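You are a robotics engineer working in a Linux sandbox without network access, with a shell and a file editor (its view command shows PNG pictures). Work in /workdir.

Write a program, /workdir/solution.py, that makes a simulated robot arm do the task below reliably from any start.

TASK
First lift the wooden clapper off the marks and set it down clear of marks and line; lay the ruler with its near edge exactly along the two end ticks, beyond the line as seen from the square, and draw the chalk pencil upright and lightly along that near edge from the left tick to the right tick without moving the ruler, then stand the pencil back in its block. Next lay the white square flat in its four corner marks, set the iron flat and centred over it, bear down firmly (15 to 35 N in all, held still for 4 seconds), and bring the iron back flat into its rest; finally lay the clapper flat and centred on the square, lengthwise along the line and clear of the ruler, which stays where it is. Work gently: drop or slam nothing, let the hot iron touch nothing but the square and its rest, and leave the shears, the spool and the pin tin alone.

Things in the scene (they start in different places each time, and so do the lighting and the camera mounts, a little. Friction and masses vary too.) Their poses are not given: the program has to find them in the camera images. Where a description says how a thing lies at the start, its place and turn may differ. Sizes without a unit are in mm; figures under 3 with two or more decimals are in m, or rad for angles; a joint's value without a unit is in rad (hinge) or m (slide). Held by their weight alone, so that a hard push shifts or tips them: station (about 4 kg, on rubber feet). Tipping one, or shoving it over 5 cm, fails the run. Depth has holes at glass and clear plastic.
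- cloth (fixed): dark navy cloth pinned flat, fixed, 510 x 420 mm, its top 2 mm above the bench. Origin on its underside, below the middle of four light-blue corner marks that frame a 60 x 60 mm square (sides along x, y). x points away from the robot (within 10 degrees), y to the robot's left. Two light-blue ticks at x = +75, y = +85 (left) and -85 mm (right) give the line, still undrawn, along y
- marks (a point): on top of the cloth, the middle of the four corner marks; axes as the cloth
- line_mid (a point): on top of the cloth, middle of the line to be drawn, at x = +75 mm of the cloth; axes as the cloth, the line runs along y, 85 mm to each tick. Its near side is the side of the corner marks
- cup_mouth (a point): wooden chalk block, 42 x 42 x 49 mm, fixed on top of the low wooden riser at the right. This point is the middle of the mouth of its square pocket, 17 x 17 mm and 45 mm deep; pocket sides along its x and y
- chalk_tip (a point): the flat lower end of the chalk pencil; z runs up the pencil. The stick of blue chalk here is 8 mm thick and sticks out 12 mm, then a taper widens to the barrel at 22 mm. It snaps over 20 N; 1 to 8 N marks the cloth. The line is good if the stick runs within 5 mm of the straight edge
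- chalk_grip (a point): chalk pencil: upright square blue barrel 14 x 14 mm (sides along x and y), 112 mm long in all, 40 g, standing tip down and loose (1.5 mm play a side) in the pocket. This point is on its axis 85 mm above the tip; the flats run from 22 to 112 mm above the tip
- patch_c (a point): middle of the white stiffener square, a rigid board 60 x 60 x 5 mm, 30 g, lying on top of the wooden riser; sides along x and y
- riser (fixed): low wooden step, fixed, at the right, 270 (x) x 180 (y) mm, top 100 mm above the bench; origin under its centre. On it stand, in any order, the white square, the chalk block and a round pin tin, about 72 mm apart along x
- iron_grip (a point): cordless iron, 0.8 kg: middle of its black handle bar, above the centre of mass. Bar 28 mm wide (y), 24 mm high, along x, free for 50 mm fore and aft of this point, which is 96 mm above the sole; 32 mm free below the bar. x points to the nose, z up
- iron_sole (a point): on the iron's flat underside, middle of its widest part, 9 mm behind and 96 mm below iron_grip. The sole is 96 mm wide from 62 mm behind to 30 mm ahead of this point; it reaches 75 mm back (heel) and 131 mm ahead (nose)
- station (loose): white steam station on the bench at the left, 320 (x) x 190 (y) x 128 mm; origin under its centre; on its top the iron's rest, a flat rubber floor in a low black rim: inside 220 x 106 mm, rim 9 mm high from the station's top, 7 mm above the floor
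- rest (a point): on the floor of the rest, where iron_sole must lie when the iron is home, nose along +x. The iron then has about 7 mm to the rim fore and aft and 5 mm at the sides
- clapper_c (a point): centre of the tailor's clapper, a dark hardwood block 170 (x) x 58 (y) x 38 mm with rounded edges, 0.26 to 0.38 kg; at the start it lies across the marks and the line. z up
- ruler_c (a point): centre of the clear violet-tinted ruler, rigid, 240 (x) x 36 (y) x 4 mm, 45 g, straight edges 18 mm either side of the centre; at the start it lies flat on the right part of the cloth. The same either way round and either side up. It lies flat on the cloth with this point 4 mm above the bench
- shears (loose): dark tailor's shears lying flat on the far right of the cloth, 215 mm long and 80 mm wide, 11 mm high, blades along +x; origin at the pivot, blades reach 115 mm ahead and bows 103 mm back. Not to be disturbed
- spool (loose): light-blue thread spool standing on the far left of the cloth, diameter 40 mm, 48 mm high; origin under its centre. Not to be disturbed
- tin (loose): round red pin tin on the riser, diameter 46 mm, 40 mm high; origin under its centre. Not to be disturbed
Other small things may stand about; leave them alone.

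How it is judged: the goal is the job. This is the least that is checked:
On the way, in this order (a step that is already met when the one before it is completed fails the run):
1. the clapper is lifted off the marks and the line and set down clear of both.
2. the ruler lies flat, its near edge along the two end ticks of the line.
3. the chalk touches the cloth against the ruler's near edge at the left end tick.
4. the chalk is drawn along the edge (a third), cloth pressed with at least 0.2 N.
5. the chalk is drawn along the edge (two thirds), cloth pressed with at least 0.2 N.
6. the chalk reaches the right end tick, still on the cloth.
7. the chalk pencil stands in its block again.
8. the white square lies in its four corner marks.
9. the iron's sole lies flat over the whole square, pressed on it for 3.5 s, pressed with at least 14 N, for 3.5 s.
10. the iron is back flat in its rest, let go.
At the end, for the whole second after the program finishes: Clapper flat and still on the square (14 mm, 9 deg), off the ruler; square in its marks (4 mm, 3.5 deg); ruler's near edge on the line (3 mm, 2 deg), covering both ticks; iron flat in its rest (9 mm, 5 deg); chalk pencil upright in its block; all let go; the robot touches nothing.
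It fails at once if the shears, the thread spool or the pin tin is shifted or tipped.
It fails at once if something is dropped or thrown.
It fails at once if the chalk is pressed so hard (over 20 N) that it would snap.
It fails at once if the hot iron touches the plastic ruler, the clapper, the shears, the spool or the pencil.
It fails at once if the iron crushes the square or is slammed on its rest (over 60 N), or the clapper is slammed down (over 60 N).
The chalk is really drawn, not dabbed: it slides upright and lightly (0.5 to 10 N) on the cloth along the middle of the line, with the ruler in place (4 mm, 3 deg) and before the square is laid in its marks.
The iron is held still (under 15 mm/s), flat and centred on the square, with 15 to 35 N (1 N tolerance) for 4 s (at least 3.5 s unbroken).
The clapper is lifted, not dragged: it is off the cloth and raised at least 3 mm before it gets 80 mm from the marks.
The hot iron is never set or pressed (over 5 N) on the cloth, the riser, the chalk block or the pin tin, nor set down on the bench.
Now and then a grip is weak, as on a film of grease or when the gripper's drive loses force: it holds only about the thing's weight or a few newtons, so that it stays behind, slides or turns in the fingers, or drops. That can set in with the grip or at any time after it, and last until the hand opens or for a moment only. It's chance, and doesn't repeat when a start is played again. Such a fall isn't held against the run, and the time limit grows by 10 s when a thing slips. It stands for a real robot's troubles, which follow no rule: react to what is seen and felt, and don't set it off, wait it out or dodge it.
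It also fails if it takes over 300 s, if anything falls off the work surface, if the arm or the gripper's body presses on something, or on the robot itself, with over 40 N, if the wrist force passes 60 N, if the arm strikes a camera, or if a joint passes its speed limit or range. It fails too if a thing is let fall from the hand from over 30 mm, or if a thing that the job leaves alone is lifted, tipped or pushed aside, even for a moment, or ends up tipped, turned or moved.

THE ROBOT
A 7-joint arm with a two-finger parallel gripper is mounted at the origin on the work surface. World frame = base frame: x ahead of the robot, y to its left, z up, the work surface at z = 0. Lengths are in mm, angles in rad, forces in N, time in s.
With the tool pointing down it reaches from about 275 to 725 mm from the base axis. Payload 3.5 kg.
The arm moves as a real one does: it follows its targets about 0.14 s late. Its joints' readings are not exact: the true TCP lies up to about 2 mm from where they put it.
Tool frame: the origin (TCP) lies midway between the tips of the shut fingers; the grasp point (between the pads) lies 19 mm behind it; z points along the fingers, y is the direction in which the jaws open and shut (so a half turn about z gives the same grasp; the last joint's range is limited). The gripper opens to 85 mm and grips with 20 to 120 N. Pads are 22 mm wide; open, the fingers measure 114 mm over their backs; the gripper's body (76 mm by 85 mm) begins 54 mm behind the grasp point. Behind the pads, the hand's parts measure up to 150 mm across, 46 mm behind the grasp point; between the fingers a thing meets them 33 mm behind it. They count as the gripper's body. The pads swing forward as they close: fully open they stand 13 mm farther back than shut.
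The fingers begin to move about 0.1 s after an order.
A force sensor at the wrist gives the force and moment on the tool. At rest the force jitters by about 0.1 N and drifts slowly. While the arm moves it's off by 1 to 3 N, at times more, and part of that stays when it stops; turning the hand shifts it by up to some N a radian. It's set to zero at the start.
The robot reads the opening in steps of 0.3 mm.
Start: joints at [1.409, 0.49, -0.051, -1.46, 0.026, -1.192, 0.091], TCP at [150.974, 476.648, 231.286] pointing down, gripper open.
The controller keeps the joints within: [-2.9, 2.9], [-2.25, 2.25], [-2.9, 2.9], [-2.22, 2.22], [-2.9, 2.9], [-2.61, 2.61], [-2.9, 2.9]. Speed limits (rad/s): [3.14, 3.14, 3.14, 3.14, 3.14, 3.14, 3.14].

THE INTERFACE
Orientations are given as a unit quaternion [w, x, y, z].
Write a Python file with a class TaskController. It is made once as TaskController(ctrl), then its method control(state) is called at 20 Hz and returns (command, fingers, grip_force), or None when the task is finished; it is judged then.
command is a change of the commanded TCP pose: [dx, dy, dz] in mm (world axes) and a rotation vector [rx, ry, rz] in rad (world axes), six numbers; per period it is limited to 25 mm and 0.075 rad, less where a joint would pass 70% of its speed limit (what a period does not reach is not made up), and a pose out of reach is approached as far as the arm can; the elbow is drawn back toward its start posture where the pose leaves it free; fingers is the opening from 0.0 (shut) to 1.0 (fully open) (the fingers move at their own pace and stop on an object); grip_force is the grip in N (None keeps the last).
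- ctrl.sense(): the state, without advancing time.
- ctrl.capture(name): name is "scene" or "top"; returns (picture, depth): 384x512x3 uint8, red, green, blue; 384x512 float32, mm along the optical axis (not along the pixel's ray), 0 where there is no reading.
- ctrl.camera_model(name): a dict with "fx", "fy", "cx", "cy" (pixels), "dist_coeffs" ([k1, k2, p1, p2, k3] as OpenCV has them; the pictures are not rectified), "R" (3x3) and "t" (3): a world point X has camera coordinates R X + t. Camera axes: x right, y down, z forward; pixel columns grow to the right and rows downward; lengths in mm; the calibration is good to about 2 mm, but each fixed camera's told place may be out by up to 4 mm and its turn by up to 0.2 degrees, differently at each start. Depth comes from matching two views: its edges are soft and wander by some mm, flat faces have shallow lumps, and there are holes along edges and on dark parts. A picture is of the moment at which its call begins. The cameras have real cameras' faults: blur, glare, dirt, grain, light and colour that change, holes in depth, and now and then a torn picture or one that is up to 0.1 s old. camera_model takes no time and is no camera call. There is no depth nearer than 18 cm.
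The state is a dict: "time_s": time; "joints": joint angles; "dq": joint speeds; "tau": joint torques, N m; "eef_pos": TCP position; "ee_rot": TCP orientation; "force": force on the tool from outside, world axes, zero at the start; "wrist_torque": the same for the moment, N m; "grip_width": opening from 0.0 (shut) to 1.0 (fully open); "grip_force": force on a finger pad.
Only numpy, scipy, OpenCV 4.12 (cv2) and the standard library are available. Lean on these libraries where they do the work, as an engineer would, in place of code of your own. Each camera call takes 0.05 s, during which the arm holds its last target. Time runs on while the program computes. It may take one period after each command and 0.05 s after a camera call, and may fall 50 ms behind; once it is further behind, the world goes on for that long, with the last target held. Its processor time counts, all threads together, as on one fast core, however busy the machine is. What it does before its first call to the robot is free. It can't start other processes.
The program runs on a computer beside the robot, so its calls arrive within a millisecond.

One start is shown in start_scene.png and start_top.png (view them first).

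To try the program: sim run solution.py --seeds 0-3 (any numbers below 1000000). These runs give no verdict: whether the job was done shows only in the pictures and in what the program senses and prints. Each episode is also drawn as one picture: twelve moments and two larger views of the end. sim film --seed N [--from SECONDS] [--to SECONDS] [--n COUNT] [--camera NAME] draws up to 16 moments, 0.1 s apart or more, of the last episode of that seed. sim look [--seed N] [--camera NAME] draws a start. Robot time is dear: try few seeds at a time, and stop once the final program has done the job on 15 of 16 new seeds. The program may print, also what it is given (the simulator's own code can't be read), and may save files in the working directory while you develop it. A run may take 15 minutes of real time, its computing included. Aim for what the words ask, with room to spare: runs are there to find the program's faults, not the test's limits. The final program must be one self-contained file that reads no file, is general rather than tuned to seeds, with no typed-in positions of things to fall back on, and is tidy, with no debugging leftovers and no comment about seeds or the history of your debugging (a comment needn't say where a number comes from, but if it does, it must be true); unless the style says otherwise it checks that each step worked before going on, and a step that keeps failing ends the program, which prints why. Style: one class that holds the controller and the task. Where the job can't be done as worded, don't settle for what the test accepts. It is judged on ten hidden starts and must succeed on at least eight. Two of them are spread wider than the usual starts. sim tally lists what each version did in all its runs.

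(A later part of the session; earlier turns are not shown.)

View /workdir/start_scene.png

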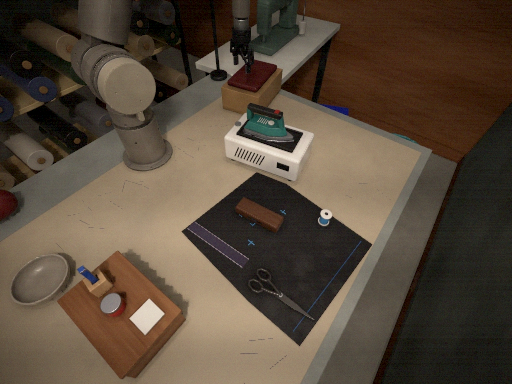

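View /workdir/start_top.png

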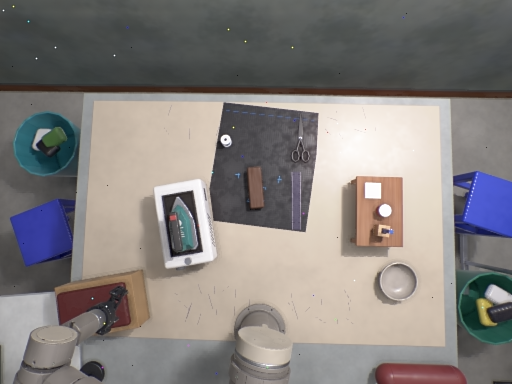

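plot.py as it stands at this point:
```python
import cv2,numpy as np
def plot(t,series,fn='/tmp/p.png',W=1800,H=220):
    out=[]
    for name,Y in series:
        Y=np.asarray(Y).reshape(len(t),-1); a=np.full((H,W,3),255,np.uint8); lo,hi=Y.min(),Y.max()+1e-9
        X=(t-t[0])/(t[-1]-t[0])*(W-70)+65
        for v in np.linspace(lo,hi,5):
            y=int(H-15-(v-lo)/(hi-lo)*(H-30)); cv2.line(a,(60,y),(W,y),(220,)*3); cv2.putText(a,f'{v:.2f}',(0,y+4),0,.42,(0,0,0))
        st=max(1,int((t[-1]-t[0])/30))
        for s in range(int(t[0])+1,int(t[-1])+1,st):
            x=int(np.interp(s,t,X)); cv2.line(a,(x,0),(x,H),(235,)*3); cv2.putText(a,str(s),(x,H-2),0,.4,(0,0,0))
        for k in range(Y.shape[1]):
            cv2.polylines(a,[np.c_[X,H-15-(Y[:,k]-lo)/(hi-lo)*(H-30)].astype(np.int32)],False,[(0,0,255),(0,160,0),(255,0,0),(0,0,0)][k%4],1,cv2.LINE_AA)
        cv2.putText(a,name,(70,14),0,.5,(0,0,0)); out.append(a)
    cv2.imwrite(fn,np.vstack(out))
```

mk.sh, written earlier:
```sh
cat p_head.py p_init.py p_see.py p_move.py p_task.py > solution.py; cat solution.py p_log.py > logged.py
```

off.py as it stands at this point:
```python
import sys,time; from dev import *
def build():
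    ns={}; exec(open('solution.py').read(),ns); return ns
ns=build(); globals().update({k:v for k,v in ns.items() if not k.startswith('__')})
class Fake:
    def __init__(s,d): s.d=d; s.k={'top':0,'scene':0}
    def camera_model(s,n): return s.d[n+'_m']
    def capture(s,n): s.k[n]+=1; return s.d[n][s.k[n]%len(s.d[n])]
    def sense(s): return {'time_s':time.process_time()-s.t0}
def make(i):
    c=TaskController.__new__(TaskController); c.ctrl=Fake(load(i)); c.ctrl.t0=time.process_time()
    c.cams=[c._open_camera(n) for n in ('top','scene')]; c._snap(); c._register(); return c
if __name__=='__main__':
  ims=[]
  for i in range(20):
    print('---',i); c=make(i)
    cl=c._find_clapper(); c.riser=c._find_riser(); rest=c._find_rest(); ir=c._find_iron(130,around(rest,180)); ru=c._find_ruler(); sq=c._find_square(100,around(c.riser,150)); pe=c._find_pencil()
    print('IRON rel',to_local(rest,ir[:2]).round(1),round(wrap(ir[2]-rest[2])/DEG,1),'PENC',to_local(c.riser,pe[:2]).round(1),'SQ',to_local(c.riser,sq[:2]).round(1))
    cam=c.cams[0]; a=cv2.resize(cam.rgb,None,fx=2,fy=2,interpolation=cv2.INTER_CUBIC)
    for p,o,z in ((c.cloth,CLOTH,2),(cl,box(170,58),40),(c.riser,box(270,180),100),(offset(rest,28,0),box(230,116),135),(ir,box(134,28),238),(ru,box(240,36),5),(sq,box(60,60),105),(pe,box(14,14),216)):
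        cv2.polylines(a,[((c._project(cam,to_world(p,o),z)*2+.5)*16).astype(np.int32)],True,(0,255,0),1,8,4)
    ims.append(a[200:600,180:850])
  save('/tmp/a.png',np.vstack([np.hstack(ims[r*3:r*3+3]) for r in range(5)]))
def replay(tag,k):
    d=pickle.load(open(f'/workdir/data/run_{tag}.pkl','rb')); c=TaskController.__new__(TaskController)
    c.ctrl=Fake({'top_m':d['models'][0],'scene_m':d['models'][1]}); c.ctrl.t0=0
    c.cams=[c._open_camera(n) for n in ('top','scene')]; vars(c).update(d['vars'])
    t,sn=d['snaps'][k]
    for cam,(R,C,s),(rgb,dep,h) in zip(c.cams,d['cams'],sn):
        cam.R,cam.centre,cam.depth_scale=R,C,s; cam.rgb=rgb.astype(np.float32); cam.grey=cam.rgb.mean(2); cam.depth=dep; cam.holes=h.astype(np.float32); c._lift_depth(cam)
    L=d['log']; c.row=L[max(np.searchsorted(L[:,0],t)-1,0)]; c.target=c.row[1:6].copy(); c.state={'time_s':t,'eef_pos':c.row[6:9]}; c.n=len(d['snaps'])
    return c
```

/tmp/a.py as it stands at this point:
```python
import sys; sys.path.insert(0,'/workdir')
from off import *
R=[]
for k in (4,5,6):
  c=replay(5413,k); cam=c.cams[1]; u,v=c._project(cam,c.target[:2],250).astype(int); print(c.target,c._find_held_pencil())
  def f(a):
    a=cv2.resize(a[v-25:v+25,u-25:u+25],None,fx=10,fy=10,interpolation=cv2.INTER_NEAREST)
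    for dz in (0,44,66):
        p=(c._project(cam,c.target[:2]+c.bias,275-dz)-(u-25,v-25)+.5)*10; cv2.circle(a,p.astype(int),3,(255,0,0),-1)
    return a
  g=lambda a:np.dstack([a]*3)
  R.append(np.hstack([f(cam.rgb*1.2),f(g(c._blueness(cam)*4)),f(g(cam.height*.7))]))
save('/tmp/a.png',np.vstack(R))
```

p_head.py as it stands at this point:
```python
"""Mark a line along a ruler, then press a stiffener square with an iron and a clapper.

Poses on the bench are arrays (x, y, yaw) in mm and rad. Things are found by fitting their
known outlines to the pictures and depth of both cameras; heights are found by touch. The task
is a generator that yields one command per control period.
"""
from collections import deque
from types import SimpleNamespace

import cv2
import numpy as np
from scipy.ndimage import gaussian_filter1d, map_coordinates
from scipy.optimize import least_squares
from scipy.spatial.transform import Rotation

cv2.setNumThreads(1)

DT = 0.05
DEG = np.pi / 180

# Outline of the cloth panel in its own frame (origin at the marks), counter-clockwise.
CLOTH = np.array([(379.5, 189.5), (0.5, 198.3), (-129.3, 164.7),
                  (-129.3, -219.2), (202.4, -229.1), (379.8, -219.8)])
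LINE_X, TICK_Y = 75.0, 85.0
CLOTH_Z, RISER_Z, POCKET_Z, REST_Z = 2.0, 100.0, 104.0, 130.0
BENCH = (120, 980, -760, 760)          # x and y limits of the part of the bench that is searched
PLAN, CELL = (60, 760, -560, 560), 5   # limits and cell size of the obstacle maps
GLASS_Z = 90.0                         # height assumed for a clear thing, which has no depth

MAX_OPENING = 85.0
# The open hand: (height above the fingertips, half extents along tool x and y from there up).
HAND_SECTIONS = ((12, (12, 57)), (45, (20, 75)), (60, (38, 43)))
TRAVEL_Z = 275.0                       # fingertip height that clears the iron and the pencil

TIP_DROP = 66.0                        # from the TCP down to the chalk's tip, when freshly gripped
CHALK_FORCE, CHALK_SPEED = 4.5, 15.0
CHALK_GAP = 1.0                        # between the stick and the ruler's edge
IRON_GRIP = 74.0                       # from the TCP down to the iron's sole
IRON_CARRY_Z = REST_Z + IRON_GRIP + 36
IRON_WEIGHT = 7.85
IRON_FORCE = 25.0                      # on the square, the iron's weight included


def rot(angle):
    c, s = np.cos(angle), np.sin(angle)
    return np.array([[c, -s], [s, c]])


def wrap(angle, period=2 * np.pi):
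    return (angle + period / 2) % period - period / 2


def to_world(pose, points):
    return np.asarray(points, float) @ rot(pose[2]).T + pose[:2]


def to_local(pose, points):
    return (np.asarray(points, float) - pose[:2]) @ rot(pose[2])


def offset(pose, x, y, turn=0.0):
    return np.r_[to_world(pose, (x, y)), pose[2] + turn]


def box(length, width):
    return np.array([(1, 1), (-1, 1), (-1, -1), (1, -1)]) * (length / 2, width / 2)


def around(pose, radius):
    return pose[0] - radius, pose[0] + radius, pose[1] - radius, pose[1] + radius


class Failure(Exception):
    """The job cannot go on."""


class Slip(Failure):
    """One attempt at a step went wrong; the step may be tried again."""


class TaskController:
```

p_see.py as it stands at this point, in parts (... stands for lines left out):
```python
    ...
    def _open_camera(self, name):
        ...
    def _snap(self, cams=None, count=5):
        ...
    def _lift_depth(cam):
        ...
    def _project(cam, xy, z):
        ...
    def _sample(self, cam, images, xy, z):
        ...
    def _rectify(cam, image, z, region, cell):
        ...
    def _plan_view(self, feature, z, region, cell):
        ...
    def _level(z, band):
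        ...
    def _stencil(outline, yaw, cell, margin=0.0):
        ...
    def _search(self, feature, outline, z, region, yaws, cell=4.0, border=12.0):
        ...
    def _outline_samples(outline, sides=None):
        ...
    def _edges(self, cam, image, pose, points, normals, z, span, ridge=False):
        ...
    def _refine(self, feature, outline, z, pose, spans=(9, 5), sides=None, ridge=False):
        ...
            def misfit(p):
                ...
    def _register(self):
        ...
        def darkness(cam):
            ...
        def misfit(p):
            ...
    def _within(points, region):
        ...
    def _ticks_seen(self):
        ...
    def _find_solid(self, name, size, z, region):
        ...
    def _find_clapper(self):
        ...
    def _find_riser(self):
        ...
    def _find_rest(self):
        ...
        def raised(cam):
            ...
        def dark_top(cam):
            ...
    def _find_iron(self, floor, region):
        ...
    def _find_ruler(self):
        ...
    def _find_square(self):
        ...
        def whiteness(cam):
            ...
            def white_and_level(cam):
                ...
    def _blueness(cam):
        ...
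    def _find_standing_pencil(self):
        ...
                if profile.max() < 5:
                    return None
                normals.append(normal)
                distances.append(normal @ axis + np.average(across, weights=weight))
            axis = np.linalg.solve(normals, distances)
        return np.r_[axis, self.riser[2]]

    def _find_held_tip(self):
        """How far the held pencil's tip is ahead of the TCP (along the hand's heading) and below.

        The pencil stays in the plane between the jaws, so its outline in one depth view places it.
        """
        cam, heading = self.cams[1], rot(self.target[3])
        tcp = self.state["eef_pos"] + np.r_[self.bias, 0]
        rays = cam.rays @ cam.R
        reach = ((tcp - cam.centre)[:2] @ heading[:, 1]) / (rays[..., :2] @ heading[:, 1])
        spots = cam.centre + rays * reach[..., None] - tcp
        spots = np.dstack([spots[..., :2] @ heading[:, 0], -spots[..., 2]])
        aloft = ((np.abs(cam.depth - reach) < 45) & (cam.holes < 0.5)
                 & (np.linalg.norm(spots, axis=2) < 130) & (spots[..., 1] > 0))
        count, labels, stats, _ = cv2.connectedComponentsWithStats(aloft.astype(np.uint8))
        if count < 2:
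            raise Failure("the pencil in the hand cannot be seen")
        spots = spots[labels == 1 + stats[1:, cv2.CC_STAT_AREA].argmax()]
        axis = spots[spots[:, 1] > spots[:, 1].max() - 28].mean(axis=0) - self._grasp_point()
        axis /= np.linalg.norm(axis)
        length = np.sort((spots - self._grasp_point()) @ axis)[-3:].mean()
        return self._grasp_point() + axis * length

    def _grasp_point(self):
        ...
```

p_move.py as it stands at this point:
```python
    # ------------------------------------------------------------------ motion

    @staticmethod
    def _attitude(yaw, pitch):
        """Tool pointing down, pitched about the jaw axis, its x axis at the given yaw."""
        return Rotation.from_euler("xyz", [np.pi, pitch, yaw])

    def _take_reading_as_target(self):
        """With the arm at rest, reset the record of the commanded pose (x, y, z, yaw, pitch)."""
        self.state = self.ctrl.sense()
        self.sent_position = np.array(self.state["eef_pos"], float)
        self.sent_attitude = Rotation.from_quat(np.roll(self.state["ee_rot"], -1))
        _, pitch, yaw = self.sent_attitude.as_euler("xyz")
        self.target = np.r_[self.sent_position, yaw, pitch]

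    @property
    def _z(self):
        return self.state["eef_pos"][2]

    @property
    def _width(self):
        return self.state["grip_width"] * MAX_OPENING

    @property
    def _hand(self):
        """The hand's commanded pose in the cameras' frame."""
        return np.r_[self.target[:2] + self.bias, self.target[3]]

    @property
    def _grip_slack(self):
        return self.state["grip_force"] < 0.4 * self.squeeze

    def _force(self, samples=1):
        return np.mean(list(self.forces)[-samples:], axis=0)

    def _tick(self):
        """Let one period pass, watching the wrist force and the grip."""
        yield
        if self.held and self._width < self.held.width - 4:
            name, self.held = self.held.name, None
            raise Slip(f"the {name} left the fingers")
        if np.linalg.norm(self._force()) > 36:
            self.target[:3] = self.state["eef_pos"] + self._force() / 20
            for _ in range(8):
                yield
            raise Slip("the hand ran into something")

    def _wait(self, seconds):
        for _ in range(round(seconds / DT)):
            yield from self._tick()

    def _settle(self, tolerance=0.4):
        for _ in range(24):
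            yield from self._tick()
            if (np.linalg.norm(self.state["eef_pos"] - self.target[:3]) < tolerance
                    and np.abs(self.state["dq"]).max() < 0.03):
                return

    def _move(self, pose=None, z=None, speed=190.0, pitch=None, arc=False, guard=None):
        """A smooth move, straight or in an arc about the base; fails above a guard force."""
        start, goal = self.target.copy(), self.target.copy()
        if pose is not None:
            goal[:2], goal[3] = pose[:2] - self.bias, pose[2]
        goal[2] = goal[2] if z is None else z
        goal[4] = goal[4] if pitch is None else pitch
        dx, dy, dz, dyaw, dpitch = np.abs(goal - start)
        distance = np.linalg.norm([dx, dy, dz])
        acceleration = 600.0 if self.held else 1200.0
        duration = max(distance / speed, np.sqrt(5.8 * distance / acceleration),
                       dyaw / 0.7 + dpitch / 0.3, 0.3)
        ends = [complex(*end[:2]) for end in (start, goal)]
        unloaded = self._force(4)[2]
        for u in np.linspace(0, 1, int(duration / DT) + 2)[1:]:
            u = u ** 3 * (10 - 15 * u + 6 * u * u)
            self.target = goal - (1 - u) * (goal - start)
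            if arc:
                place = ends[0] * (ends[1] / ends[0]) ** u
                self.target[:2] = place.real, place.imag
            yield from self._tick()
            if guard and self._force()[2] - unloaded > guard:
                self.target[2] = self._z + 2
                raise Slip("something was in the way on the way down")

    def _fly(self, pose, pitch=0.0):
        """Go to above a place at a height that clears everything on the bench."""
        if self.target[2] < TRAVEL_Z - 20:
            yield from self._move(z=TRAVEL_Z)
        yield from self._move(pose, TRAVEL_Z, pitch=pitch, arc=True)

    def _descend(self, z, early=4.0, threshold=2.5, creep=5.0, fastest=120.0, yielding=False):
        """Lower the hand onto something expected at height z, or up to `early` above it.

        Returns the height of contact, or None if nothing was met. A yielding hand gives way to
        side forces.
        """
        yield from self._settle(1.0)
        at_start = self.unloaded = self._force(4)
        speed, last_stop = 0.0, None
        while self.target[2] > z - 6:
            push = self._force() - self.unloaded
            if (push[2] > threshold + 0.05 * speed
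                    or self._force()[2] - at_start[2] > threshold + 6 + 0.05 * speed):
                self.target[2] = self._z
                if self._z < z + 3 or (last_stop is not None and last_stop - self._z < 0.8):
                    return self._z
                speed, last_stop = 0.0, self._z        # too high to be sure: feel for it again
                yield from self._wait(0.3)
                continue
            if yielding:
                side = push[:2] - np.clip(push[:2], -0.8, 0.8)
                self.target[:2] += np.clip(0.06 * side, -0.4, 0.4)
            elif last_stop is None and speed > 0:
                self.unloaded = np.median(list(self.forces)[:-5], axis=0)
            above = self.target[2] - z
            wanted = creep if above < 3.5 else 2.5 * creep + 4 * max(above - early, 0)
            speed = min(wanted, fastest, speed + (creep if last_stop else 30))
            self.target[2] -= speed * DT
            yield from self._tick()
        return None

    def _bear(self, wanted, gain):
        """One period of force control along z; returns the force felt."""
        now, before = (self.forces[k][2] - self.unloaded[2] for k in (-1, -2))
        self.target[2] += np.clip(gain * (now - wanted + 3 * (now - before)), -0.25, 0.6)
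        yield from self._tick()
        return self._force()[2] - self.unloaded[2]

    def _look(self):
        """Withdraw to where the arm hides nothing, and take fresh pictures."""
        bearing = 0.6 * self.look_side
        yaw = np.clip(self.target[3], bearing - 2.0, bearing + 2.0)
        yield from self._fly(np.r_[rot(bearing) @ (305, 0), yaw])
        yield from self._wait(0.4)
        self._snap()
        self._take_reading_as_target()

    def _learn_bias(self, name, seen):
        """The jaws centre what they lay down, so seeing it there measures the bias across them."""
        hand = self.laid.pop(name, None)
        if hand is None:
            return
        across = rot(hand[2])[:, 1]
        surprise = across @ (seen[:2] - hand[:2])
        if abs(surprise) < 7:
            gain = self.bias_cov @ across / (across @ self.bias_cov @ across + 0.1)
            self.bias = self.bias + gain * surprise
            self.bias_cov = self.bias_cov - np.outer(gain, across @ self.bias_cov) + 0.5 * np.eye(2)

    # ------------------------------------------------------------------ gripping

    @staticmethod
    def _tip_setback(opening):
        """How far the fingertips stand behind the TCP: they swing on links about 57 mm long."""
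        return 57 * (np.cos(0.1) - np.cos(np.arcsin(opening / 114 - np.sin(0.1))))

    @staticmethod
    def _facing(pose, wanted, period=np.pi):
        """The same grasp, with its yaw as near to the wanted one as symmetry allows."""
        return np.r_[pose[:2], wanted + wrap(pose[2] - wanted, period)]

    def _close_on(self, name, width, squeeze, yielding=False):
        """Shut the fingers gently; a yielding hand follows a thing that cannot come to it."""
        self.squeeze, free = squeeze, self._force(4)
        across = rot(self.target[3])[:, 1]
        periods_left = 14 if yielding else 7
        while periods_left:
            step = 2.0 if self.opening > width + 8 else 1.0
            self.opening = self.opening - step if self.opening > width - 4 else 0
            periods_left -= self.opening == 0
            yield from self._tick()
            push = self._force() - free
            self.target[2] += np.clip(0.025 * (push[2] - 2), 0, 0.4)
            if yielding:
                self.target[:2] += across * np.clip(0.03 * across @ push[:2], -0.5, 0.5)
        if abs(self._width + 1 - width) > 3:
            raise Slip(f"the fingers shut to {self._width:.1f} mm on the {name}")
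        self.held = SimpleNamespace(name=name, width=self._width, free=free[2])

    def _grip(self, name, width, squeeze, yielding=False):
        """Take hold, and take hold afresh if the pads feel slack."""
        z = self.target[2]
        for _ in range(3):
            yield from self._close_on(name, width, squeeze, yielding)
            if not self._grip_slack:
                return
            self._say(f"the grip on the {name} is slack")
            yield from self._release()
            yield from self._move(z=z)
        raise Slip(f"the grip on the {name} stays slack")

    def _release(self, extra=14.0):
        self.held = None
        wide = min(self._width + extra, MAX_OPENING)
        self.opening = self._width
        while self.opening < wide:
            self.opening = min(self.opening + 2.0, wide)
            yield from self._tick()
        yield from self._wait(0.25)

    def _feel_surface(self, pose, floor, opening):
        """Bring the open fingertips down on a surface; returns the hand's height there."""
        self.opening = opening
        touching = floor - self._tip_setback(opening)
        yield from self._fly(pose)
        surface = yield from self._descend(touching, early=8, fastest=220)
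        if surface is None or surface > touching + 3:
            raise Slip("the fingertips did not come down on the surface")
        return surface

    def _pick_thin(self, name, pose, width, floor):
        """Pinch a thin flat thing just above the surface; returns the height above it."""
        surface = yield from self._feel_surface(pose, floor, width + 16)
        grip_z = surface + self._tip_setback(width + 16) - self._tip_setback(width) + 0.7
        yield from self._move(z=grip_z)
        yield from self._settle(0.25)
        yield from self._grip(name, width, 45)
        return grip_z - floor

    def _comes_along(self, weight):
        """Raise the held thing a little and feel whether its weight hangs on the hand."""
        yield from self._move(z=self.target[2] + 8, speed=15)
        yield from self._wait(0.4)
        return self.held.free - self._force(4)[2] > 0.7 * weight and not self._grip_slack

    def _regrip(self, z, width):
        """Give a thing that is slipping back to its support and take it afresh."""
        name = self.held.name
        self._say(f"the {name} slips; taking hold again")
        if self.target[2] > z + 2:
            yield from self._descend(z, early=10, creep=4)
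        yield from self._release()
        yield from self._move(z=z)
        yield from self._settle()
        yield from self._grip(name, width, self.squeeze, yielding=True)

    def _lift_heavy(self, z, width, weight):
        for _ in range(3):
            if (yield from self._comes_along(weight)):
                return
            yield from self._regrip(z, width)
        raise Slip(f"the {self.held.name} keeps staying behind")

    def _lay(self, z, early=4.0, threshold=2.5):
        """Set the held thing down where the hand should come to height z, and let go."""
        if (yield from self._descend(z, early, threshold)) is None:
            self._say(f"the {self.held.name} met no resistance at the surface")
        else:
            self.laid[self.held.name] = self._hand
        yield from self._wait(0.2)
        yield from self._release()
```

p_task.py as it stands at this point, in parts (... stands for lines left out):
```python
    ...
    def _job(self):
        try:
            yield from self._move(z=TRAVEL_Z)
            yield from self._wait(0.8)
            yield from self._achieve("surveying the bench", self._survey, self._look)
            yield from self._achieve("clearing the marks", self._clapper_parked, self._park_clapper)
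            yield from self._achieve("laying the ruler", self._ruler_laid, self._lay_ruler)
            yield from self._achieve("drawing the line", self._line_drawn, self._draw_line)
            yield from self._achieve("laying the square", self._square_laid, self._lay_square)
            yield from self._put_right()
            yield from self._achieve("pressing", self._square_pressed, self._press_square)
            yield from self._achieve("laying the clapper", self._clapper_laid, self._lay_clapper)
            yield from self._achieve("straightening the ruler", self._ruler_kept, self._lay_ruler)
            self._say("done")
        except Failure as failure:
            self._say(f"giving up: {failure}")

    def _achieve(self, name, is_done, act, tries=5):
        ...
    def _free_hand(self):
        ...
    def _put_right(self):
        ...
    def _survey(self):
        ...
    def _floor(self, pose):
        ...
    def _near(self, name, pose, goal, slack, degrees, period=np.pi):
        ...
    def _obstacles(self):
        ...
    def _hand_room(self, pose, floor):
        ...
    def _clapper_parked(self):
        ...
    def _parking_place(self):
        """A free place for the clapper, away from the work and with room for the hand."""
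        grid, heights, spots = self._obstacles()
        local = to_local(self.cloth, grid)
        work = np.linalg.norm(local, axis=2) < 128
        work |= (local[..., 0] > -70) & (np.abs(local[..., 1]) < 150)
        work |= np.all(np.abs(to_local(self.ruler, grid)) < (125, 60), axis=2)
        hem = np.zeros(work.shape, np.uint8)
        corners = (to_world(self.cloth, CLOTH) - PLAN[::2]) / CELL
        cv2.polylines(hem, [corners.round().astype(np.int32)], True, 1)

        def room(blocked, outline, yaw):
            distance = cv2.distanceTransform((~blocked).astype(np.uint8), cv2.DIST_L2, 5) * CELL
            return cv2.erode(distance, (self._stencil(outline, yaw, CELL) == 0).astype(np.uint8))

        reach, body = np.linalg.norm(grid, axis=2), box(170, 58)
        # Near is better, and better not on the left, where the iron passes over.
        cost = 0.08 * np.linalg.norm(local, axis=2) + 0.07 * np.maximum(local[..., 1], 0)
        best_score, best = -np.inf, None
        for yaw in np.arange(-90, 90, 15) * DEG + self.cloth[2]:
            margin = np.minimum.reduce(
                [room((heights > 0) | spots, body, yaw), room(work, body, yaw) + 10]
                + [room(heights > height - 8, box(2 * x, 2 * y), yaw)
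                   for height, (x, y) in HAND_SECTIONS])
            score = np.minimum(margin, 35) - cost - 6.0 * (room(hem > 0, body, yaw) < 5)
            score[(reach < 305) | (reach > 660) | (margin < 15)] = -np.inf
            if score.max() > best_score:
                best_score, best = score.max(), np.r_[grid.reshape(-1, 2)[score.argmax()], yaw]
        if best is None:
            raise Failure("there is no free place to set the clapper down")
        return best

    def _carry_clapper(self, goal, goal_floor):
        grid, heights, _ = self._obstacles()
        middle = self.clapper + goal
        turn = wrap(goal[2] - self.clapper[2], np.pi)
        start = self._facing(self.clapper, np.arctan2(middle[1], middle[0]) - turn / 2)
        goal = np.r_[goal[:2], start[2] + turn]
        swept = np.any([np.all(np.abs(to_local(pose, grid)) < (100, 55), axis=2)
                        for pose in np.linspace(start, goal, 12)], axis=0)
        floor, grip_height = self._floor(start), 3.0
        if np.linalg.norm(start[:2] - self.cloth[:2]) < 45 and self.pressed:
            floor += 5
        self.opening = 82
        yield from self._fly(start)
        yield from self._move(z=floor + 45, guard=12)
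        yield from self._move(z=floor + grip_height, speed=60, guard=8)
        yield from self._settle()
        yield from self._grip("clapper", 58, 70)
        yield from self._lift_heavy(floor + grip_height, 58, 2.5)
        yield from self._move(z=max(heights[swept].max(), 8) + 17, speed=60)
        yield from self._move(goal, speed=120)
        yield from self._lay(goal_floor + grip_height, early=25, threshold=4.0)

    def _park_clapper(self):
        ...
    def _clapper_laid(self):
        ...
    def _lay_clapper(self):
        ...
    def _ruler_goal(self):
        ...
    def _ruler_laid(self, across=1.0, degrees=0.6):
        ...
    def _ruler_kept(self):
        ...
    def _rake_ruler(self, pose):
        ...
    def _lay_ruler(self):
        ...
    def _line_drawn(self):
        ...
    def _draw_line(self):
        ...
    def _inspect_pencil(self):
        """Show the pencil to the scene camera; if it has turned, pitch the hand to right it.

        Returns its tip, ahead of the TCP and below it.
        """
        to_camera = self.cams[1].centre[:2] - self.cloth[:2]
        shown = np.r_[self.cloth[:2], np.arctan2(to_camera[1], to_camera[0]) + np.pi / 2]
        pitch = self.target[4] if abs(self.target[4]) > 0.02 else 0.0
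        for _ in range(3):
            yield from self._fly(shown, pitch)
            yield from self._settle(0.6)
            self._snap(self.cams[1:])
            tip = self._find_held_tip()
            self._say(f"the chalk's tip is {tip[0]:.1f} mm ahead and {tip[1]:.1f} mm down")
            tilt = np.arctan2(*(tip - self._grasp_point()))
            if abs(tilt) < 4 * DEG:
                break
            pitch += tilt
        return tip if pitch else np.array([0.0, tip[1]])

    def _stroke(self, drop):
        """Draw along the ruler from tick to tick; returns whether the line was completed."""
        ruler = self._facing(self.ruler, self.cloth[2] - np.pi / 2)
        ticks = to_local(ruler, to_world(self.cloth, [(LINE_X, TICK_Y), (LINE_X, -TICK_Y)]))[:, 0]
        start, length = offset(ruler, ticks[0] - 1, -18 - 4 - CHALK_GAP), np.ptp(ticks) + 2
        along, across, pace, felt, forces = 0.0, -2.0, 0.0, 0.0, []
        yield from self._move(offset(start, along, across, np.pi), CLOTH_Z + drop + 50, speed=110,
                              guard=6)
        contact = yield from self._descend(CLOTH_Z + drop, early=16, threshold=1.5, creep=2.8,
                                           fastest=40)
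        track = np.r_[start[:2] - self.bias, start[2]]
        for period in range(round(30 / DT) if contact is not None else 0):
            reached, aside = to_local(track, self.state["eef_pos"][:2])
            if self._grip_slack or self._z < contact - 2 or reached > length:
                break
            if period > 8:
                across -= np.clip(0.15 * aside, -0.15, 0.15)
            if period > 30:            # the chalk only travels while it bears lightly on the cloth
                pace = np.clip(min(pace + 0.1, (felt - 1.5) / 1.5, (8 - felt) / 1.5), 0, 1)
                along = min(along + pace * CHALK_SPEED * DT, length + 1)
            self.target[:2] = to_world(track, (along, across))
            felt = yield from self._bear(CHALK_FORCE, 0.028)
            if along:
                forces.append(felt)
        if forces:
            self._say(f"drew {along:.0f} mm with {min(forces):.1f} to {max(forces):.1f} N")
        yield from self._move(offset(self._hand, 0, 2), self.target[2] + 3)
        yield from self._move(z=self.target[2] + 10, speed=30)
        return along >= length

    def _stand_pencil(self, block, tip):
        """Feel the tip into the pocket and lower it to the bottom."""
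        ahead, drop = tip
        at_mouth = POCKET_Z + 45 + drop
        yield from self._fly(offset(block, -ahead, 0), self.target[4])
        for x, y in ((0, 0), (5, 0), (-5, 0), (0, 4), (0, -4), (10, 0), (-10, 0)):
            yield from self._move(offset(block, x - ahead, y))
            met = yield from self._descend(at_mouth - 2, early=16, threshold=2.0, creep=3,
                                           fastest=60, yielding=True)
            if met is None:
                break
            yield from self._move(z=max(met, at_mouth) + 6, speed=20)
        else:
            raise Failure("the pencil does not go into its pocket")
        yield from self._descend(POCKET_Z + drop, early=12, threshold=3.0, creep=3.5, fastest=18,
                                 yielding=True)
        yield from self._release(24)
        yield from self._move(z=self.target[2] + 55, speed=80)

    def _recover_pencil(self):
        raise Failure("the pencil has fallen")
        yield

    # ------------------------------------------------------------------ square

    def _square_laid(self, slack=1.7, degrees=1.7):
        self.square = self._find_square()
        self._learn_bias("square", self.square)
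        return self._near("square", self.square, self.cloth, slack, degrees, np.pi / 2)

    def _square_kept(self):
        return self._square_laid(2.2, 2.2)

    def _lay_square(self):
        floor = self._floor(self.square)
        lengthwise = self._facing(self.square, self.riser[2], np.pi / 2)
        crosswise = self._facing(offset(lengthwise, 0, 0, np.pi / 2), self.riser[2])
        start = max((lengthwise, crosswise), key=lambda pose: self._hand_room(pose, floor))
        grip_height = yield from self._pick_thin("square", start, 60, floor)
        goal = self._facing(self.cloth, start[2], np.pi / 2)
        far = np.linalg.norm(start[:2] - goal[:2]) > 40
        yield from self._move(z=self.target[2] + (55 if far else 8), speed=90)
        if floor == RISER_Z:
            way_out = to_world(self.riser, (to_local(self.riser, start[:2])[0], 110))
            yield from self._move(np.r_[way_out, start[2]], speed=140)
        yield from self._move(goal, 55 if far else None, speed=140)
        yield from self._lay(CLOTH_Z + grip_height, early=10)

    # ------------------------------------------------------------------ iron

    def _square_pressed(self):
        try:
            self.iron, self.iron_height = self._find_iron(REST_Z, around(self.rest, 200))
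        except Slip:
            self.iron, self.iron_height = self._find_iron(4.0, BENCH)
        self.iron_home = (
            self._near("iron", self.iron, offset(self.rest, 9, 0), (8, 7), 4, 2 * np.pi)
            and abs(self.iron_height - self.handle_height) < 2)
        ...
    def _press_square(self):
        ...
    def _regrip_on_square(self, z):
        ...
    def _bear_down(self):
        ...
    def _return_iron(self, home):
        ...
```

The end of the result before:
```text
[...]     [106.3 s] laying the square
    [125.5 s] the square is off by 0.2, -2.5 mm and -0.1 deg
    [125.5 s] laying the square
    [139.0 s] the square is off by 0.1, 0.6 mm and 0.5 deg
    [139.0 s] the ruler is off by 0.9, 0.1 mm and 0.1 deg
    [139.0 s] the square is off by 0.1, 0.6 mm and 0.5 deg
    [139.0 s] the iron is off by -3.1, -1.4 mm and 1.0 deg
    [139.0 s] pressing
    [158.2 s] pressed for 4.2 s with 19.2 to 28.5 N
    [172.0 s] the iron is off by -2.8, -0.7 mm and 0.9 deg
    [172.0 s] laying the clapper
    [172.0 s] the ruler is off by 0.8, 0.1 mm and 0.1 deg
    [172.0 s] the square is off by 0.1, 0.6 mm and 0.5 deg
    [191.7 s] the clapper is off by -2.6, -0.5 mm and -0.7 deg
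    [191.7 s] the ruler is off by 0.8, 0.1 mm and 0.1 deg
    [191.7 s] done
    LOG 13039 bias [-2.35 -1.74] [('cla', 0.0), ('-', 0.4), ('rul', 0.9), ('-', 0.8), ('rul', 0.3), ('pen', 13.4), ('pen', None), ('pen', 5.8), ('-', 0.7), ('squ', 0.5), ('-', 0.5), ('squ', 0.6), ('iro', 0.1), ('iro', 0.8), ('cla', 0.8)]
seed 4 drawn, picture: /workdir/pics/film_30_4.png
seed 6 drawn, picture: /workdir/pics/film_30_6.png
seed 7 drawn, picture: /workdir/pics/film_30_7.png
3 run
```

```bash
cd /workdir; cat > /tmp/a.py <<'E'
import sys; sys.path.insert(0,'/workdir')
from off import *
from plot import plot
R=[];S=[]
for tag in (16559,5413,13039):
 r=[]
 for k in (4,5):
  c=replay(tag,k); cam=c.cams[1]; u,v=c._project(cam,c.target[:2],250).astype(int)
  def f(a):
    a=cv2.resize(a[v-18:v+18,u-15:u+15],None,fx=10,fy=10,interpolation=cv2.INTER_NEAREST)
    for dz in (0,44,66):
        p=(c._project(cam,c.target[:2]+c.bias,275-dz)-(u-15,v-18)+.5)*10; cv2.circle(a,p.astype(int),3,(255,0,0),-1)
    return a
  g=lambda a:np.dstack([a]*3)
  r+=[f(cam.rgb*1.5),f(g(cam.holes*255)),f(g(cam.height*.7))]
 R.append(np.hstack(r))
 L=pickle.load(open(f'data/run_{tag}.pkl','rb'))['log']; k=np.where((L[:,15]<15)&(L[:,8]<72))[0][0]; L=L[k:k+380]
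 S+=[('F',L[:,9:12]),('err x, z',np.clip((L[:,6:9]-L[:,1:4])[:,::2],-2,2))]
plot(np.arange(380)*.05,S)
save('/tmp/a.png',np.vstack(R))
E
python3 /tmp/a.py
```

View /tmp/a.png

View /tmp/p.png

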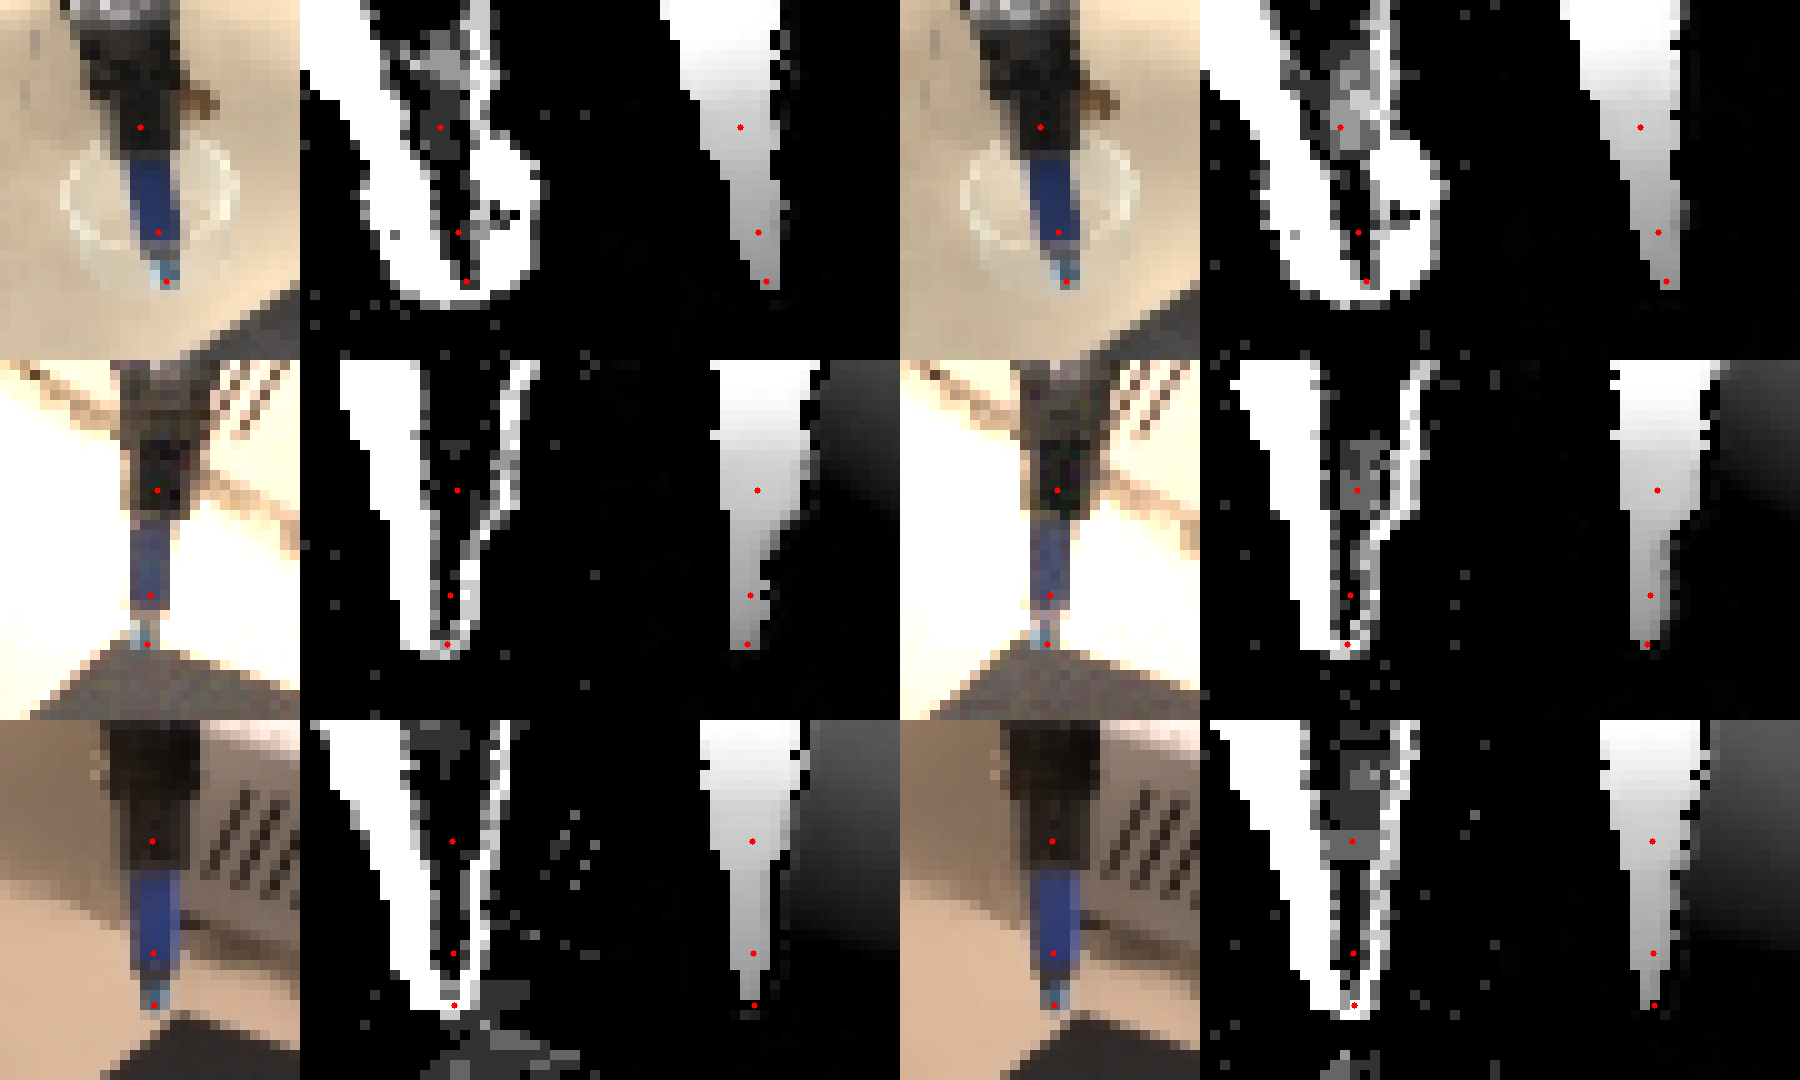

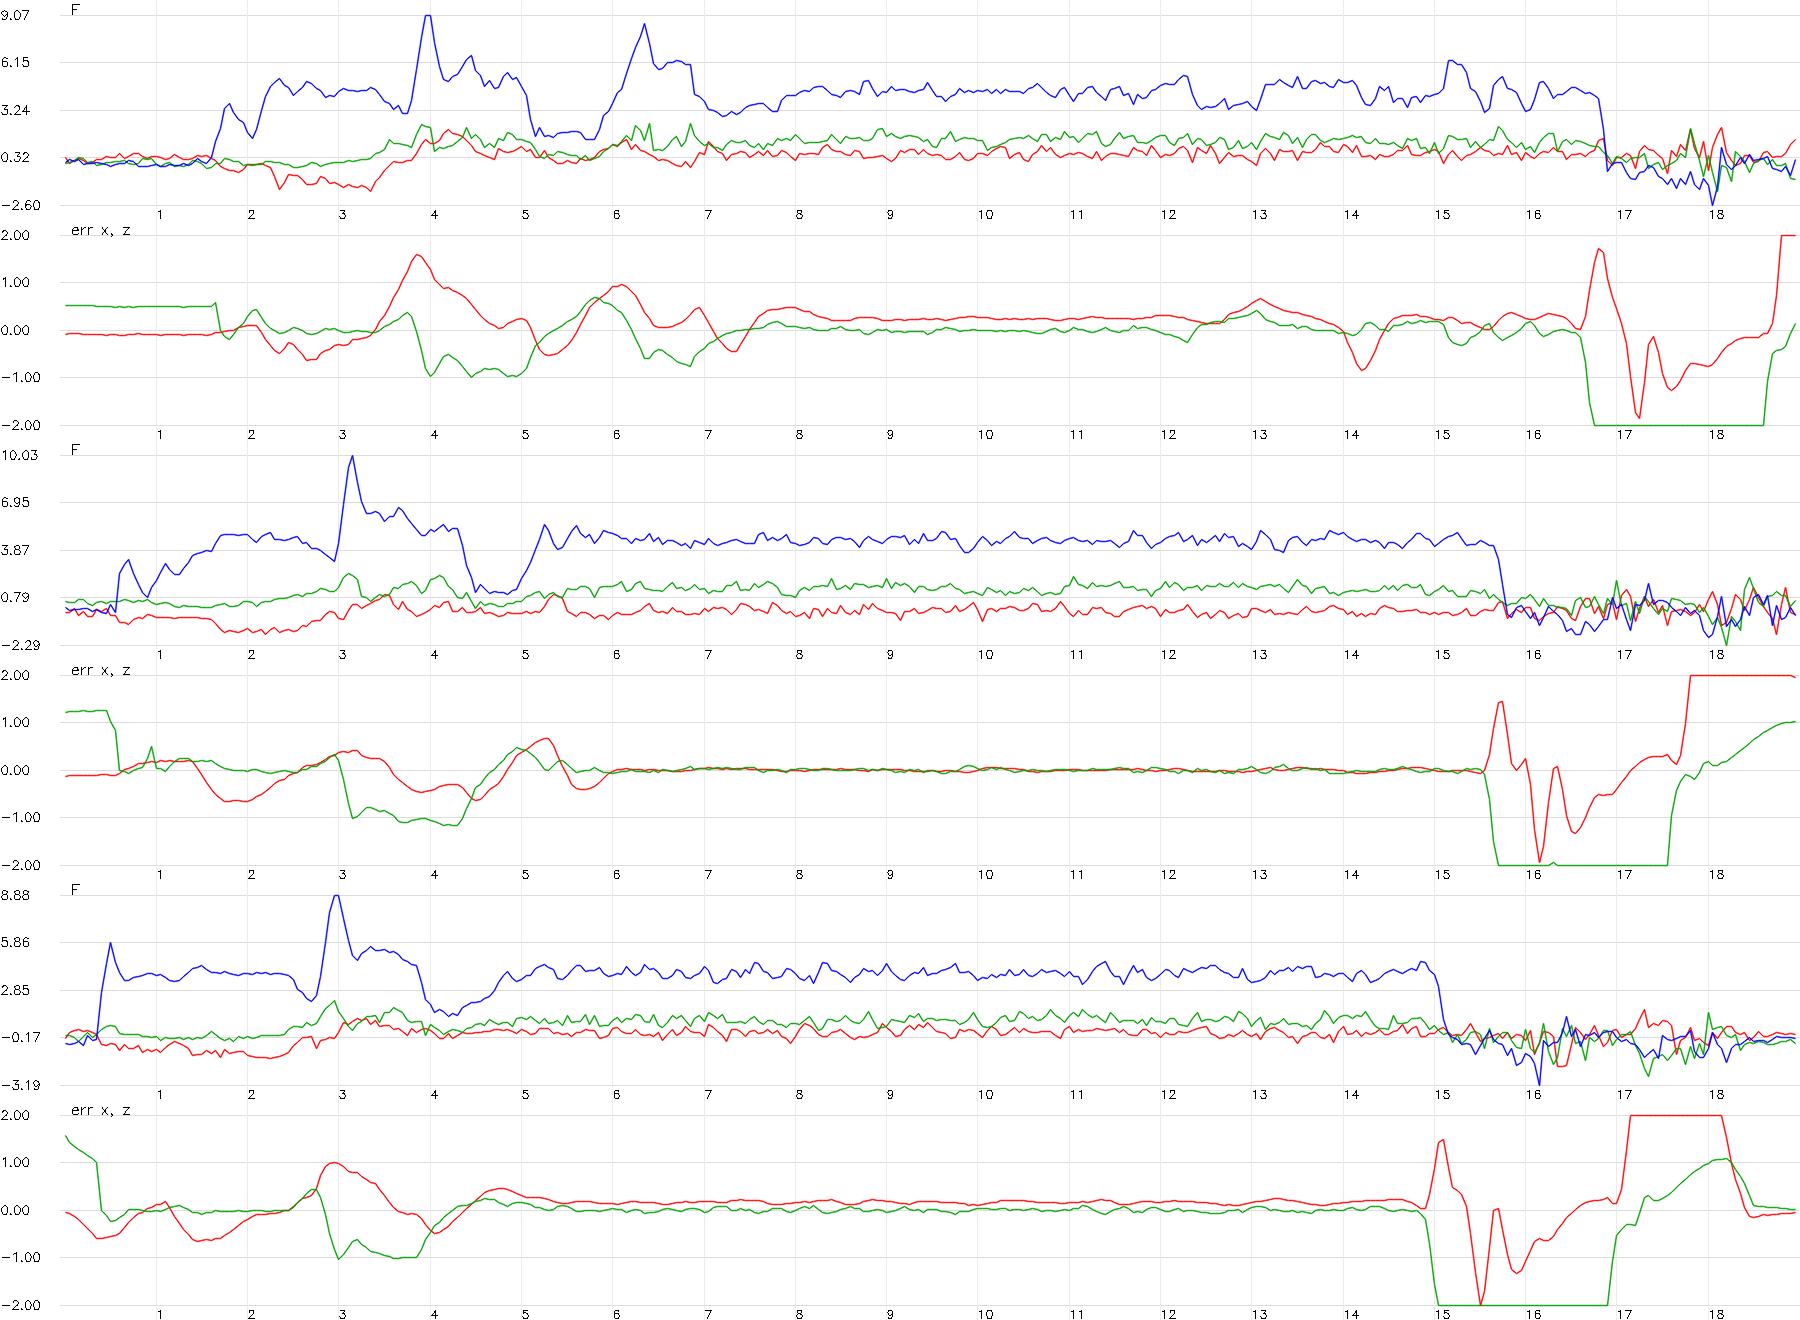

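```bash
cd /workdir; python3 - <<'E'
s=open('p_head.py').read()
s=s.replace("BENCH = (120, 980, -760, 760)          #","BENCH = (60, 980, -760, 760)           #").replace("4.5, 15.0","4.3, 16.0")
open('p_head.py','w').write(s)
s=open('p_see.py').read()
s=s.replace('''        aloft = ((np.abs(cam.depth - reach) < 45) & (cam.holes < 0.5)
                 & (np.linalg.norm(spots, axis=2) < 130) & (spots[..., 1] > 0))''','''        aloft = ((np.abs(cam.depth - reach) < 55) & (np.linalg.norm(spots, axis=2) < 130)
                 & (spots[..., 1] > 0))''')
s=s.replace('''    def _find_held_tip''','''    def _find_lying_pencil(self):
        """The middle of a fallen pencil's barrel, with the yaw pointing to its tip."""
        found = []
        for floor, region in ((1.0, PLAN), (RISER_Z, around(self.riser, 170))):
            def blue_and_raised(cam):
                return self._blueness(cam) * (np.abs(cam.height - floor - 14) < 9)

            pose, score = self._search(blue_and_raised, box(90, 14), floor + 11, region,
                                       np.arange(-90, 90, 5) * DEG, cell=3.0)
            found.append((score, floor, pose))
        score, floor, pose = max(found, key=lambda entry: entry[0])
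        if score < 4:
            raise Slip("the pencil was not found")
        pose, _ = self._refine(self._blueness, box(90, 14), floor + 11, pose, spans=(7, 5))

        def sticking_out(end):
            strips = to_world(pose, [[(end * x, y) for x in range(52, 65, 3)] for y in (0, 16, -16)])
            total = 0.0
            for cam in self.cams:
                *colours, height = self._sample(cam, [*cam.rgb.transpose(2, 0, 1), cam.height],
                                                strips, floor + 8)
                total += np.mean([np.abs(c[0] - c[1:]).min(axis=0) for c in colours]) / 5
                total += np.mean(height[0] - height[1:].mean(axis=0))
            return total

        return pose if sticking_out(1) > sticking_out(-1) else offset(pose, 0, 0, np.pi)

    def _find_held_tip''')
open('p_see.py','w').write(s)

s=open('p_move.py').read()
a=s.index("        while self.target[2] > z - 6:"); b=s.index("    def _bear")
s=s[:a]+'''        while self.target[2] > z - 6:
            push = self._force() - self.unloaded
            if yielding:
                side = push[:2] - np.clip(push[:2], -0.9, 0.9)
                self.target[:2] += np.clip(0.06 * side, -0.4, 0.4)
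            elif last_stop is None and speed > 0 and push[2] < threshold:
                self.unloaded = np.median(list(self.forces)[:-5], axis=0)
            limit = threshold + 0.05 * speed
            if pause:
                pause -= 1
            elif push[2] > limit or self._force()[2] - at_start[2] > limit + 6:
                self.target[2] = self._z
                if self._z < z + 3 or (last_stop is not None and last_stop - self._z < 0.8):
                    return self._z
                speed, last_stop, pause = 0.0, self._z, 6      # too high to be sure: feel again
            else:
                above = self.target[2] - z
                wanted = 2.5 * creep + 4 * max(above - early, 0)
                if above < 3.5 or (last_stop is not None and last_stop - self._z < 1.5):
                    wanted = creep
                speed = min(wanted, fastest, speed + 30)
                self.target[2] -= speed * DT
            yield from self._tick()
        return None

'''+s[b:]
s=s.replace("speed, last_stop = 0.0, None","speed, last_stop, pause = 0.0, None, 0")
s=s.replace('''    def _close_on(''','''    def _plan_turn(self, start, goal, period):
        """Hand poses that take a thing from start to goal with the wrist near its middle."""
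        turn = wrap(goal[2] - start[2], period)
        bearing = np.arctan2(start[1] + goal[1], start[0] + goal[0])
        start = self._facing(start, bearing - turn / 2)
        return start, np.r_[goal[:2], start[2] + turn]

    def _close_on(''')
open('p_move.py','w').write(s)

s=open('p_task.py').read()
s=s.replace('''        middle = self.clapper + goal
        turn = wrap(goal[2] - self.clapper[2], np.pi)
        start = self._facing(self.clapper, np.arctan2(middle[1], middle[0]) - turn / 2)
        goal = np.r_[goal[:2], start[2] + turn]
''','''        start, goal = self._plan_turn(self.clapper, goal, np.pi)
''').replace("0.07 * np.maximum(local","0.05 * np.maximum(local").replace("(reach > 660) |","(reach > 660) | (grid[..., 0] < 190) |")
s=s.replace('''                pace = np.clip(min(pace + 0.1, (felt - 1.5) / 1.5, (8 - felt) / 1.5), 0, 1)
''','''                pace = np.clip(min(pace + 0.1, 0.15 + along / 25, (felt - 1.5) / 1.5,
                                   (7.5 - felt) / 1.5), 0, 1)
''')
s=s.replace("return tip if pitch else np.array([0.0, tip[1]])","return tip if pitch else np.array([0.0, max(tip[1], TIP_DROP - 2)])")
a=s.index("    def _stand_pencil"); b=s.index("    # ------------------------------------------------------------------ square")
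s=s[:a]+'''    def _stand_pencil(self, block, tip):
        """Feel the tip into the pocket and lower it to the bottom."""
        ahead, drop = tip
        at_bottom = POCKET_Z + drop
        yield from self._fly(offset(block, -ahead, 0), self.target[4])
        for x, y in ((0, 0), (5, 0), (-5, 0), (0, 4), (0, -4), (10, 0), (-10, 0)):
            yield from self._move(offset(block, x - ahead, y))
            met = yield from self._descend(at_bottom, early=45 + 12, threshold=2.5, creep=3.2,
                                           fastest=60, yielding=True)
            if met is None or met < at_bottom + 20:
                break
            yield from self._move(z=max(met, at_bottom + 45) + 8, speed=20)
        else:
            raise Failure("the pencil does not go into its pocket")
        yield from self._release(24)
        yield from self._move(z=self.target[2] + 55, speed=80)

    def _recover_pencil(self):
        """Lay a fallen pencil out on the cloth, take it aslant, and swing it upright."""
        pencil = self._find_lying_pencil()
        floor = self._floor(pencil)
        if self._hand_room(pencil, floor + 8) < 1 and floor == RISER_Z:
            raise Failure("the pencil has fallen where the hand cannot take it")
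        laid_out = offset(self.cloth, -10, 0, np.pi / 2)
        start, goal = self._plan_turn(pencil, laid_out, 2 * np.pi)
        surface = yield from self._feel_surface(start, floor, 36, spare=8)
        yield from self._move(z=surface + 2)
        yield from self._grip("pencil", 14, 50)
        yield from self._move(z=floor + (135 if floor == RISER_Z else 60), speed=90)
        yield from self._move(goal, speed=150)
        yield from self._lay(CLOTH_Z + 1, early=10)

        yield from self._move(z=60)
        self.opening = 34
        yield from self._fly(offset(laid_out, -5, 0, -np.pi), np.pi / 4)
        yield from self._wait(0.5)
        self._take_reading_as_target()
        yield from self._move(offset(laid_out, -5, 0, -np.pi), 70, speed=100, pitch=np.pi / 4)
        corner = yield from self._descend(CLOTH_Z + 7.5, early=8)
        if corner is None:
            raise Slip("the fingertips did not come down on the cloth")
        yield from self._move(z=corner + 1.2)
        yield from self._settle()
        yield from self._grip("pencil", 14, 80)
        yield from self._move(z=110, speed=70)
        yield from self._move(z=TRAVEL_Z, pitch=-np.pi / 4)
        block = offset(self.pocket, 0, 0, -np.pi / 2)
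        yield from self._fly(block, -np.pi / 4)
        yield from self._wait(0.5)
        self._take_reading_as_target()
        yield from self._stand_pencil(block, (2.0, 72.0))

'''+s[b:]
open('p_task.py','w').write(s)
s=open('p_move.py').read()
s=s.replace("floor, opening):","floor, opening, spare=3.0):").replace("early=8, fastest=220","early=spare + 5, fastest=220").replace("surface > touching + 3:","surface > touching + spare:")
open('p_move.py','w').write(s)
E
sh mk.sh; python3 - <<'E'
from off import *
for tag in (16559,5413,13039):
  for k in (4,5): print(replay(tag,k)._find_held_tip().round(1),end=' ')
E
cat > p_inj.py <<'E'

_B3=TaskController
class TaskController(_B3):
    dropped=False
    def _inspect_pencil(self):
        r=yield from super()._inspect_pencil()
        if not self.dropped:
            self.dropped=True; self.opening=30
            yield from self._wait(.4); self.opening=0; yield from self._wait(1)
        return r
    def _job(self):
        yield from self._move(z=TRAVEL_Z); yield from self._wait(.8); self._survey()
        yield from self._achieve("clearing the marks", self._clapper_parked, self._park_clapper)
        self._ruler_kept=lambda:True
        try: yield from self._achieve("drawing", lambda:(self._line_drawn(),self.dropped and self.pencil_home)[1], self._draw_line,tries=3)
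        except Failure as f: print(f)
    def _find_lying_pencil(self):
        p=super()._find_lying_pencil(); print('lying',p[:2].round(1),p[2]/DEG,'snap',len(self.snaps)-1); return p
E
cat logged.py p_inj.py > exp.py; sim run exp.py --seeds 8-9
```

```text
[ 0.7 66.5] [ 0.7 66.4] [-0.9 67. ] [-1.3 63.5] [-1.9 59.8] [-1.6 63.1] seed 8: ran (90.92 s, 1.22 s of it while the program computed)
  peaks (forces smoothed over 0.04 s; joint_speed as a share of its limit): {'wrist_N': 20.73, 'joint_speed': 0.46}
  printed:
    [  1.8 s] clearing the marks
    [ 22.3 s] drawing
       snap 2
    [ 34.4 s] the chalk's tip is -0.9 mm ahead and 61.6 mm down
       WEAK pencil 34.7917
    [ 35.3 s] drawing: the pencil left the fingers
       weak ends 35.3417
    [ 38.6 s] drawing
    lying [561.4  69.2] 156.62613023211483 snap 3
    LOG 19010 bias [0. 0.] [('cla', 0.1), ('-', 0.6), ('pen', 0.5), ('-', -1.6), ('pen', 2.8)]
seed 9: ran (42.54 s, 1.39 s of it while the program computed)
  peaks (forces smoothed over 0.04 s; joint_speed as a share of its limit): {'wrist_N': 10.65, 'joint_speed': 0.43}
  printed:
    [  1.8 s] clearing the marks
    [ 20.2 s] drawing
       snap 2
    [ 31.5 s] the chalk's tip is -1.5 mm ahead and 65.2 mm down
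       WEAK pencil 31.9
    [ 32.5 s] drawing: the pencil left the fingers
       weak ends 32.45
    [ 36.2 s] drawing
    [ 36.2 s] drawing: the pencil was not found
    [ 38.7 s] drawing
    [ 38.7 s] drawing: the pencil was not found
    drawing keeps failing: the pencil was not found
    LOG 24722 bias [0. 0.] [('cla', 0.1)]
seed 8 drawn, picture: /workdir/pics/film_32_8.png
seed 9 drawn, picture: /workdir/pics/film_32_9.png
2 run
```

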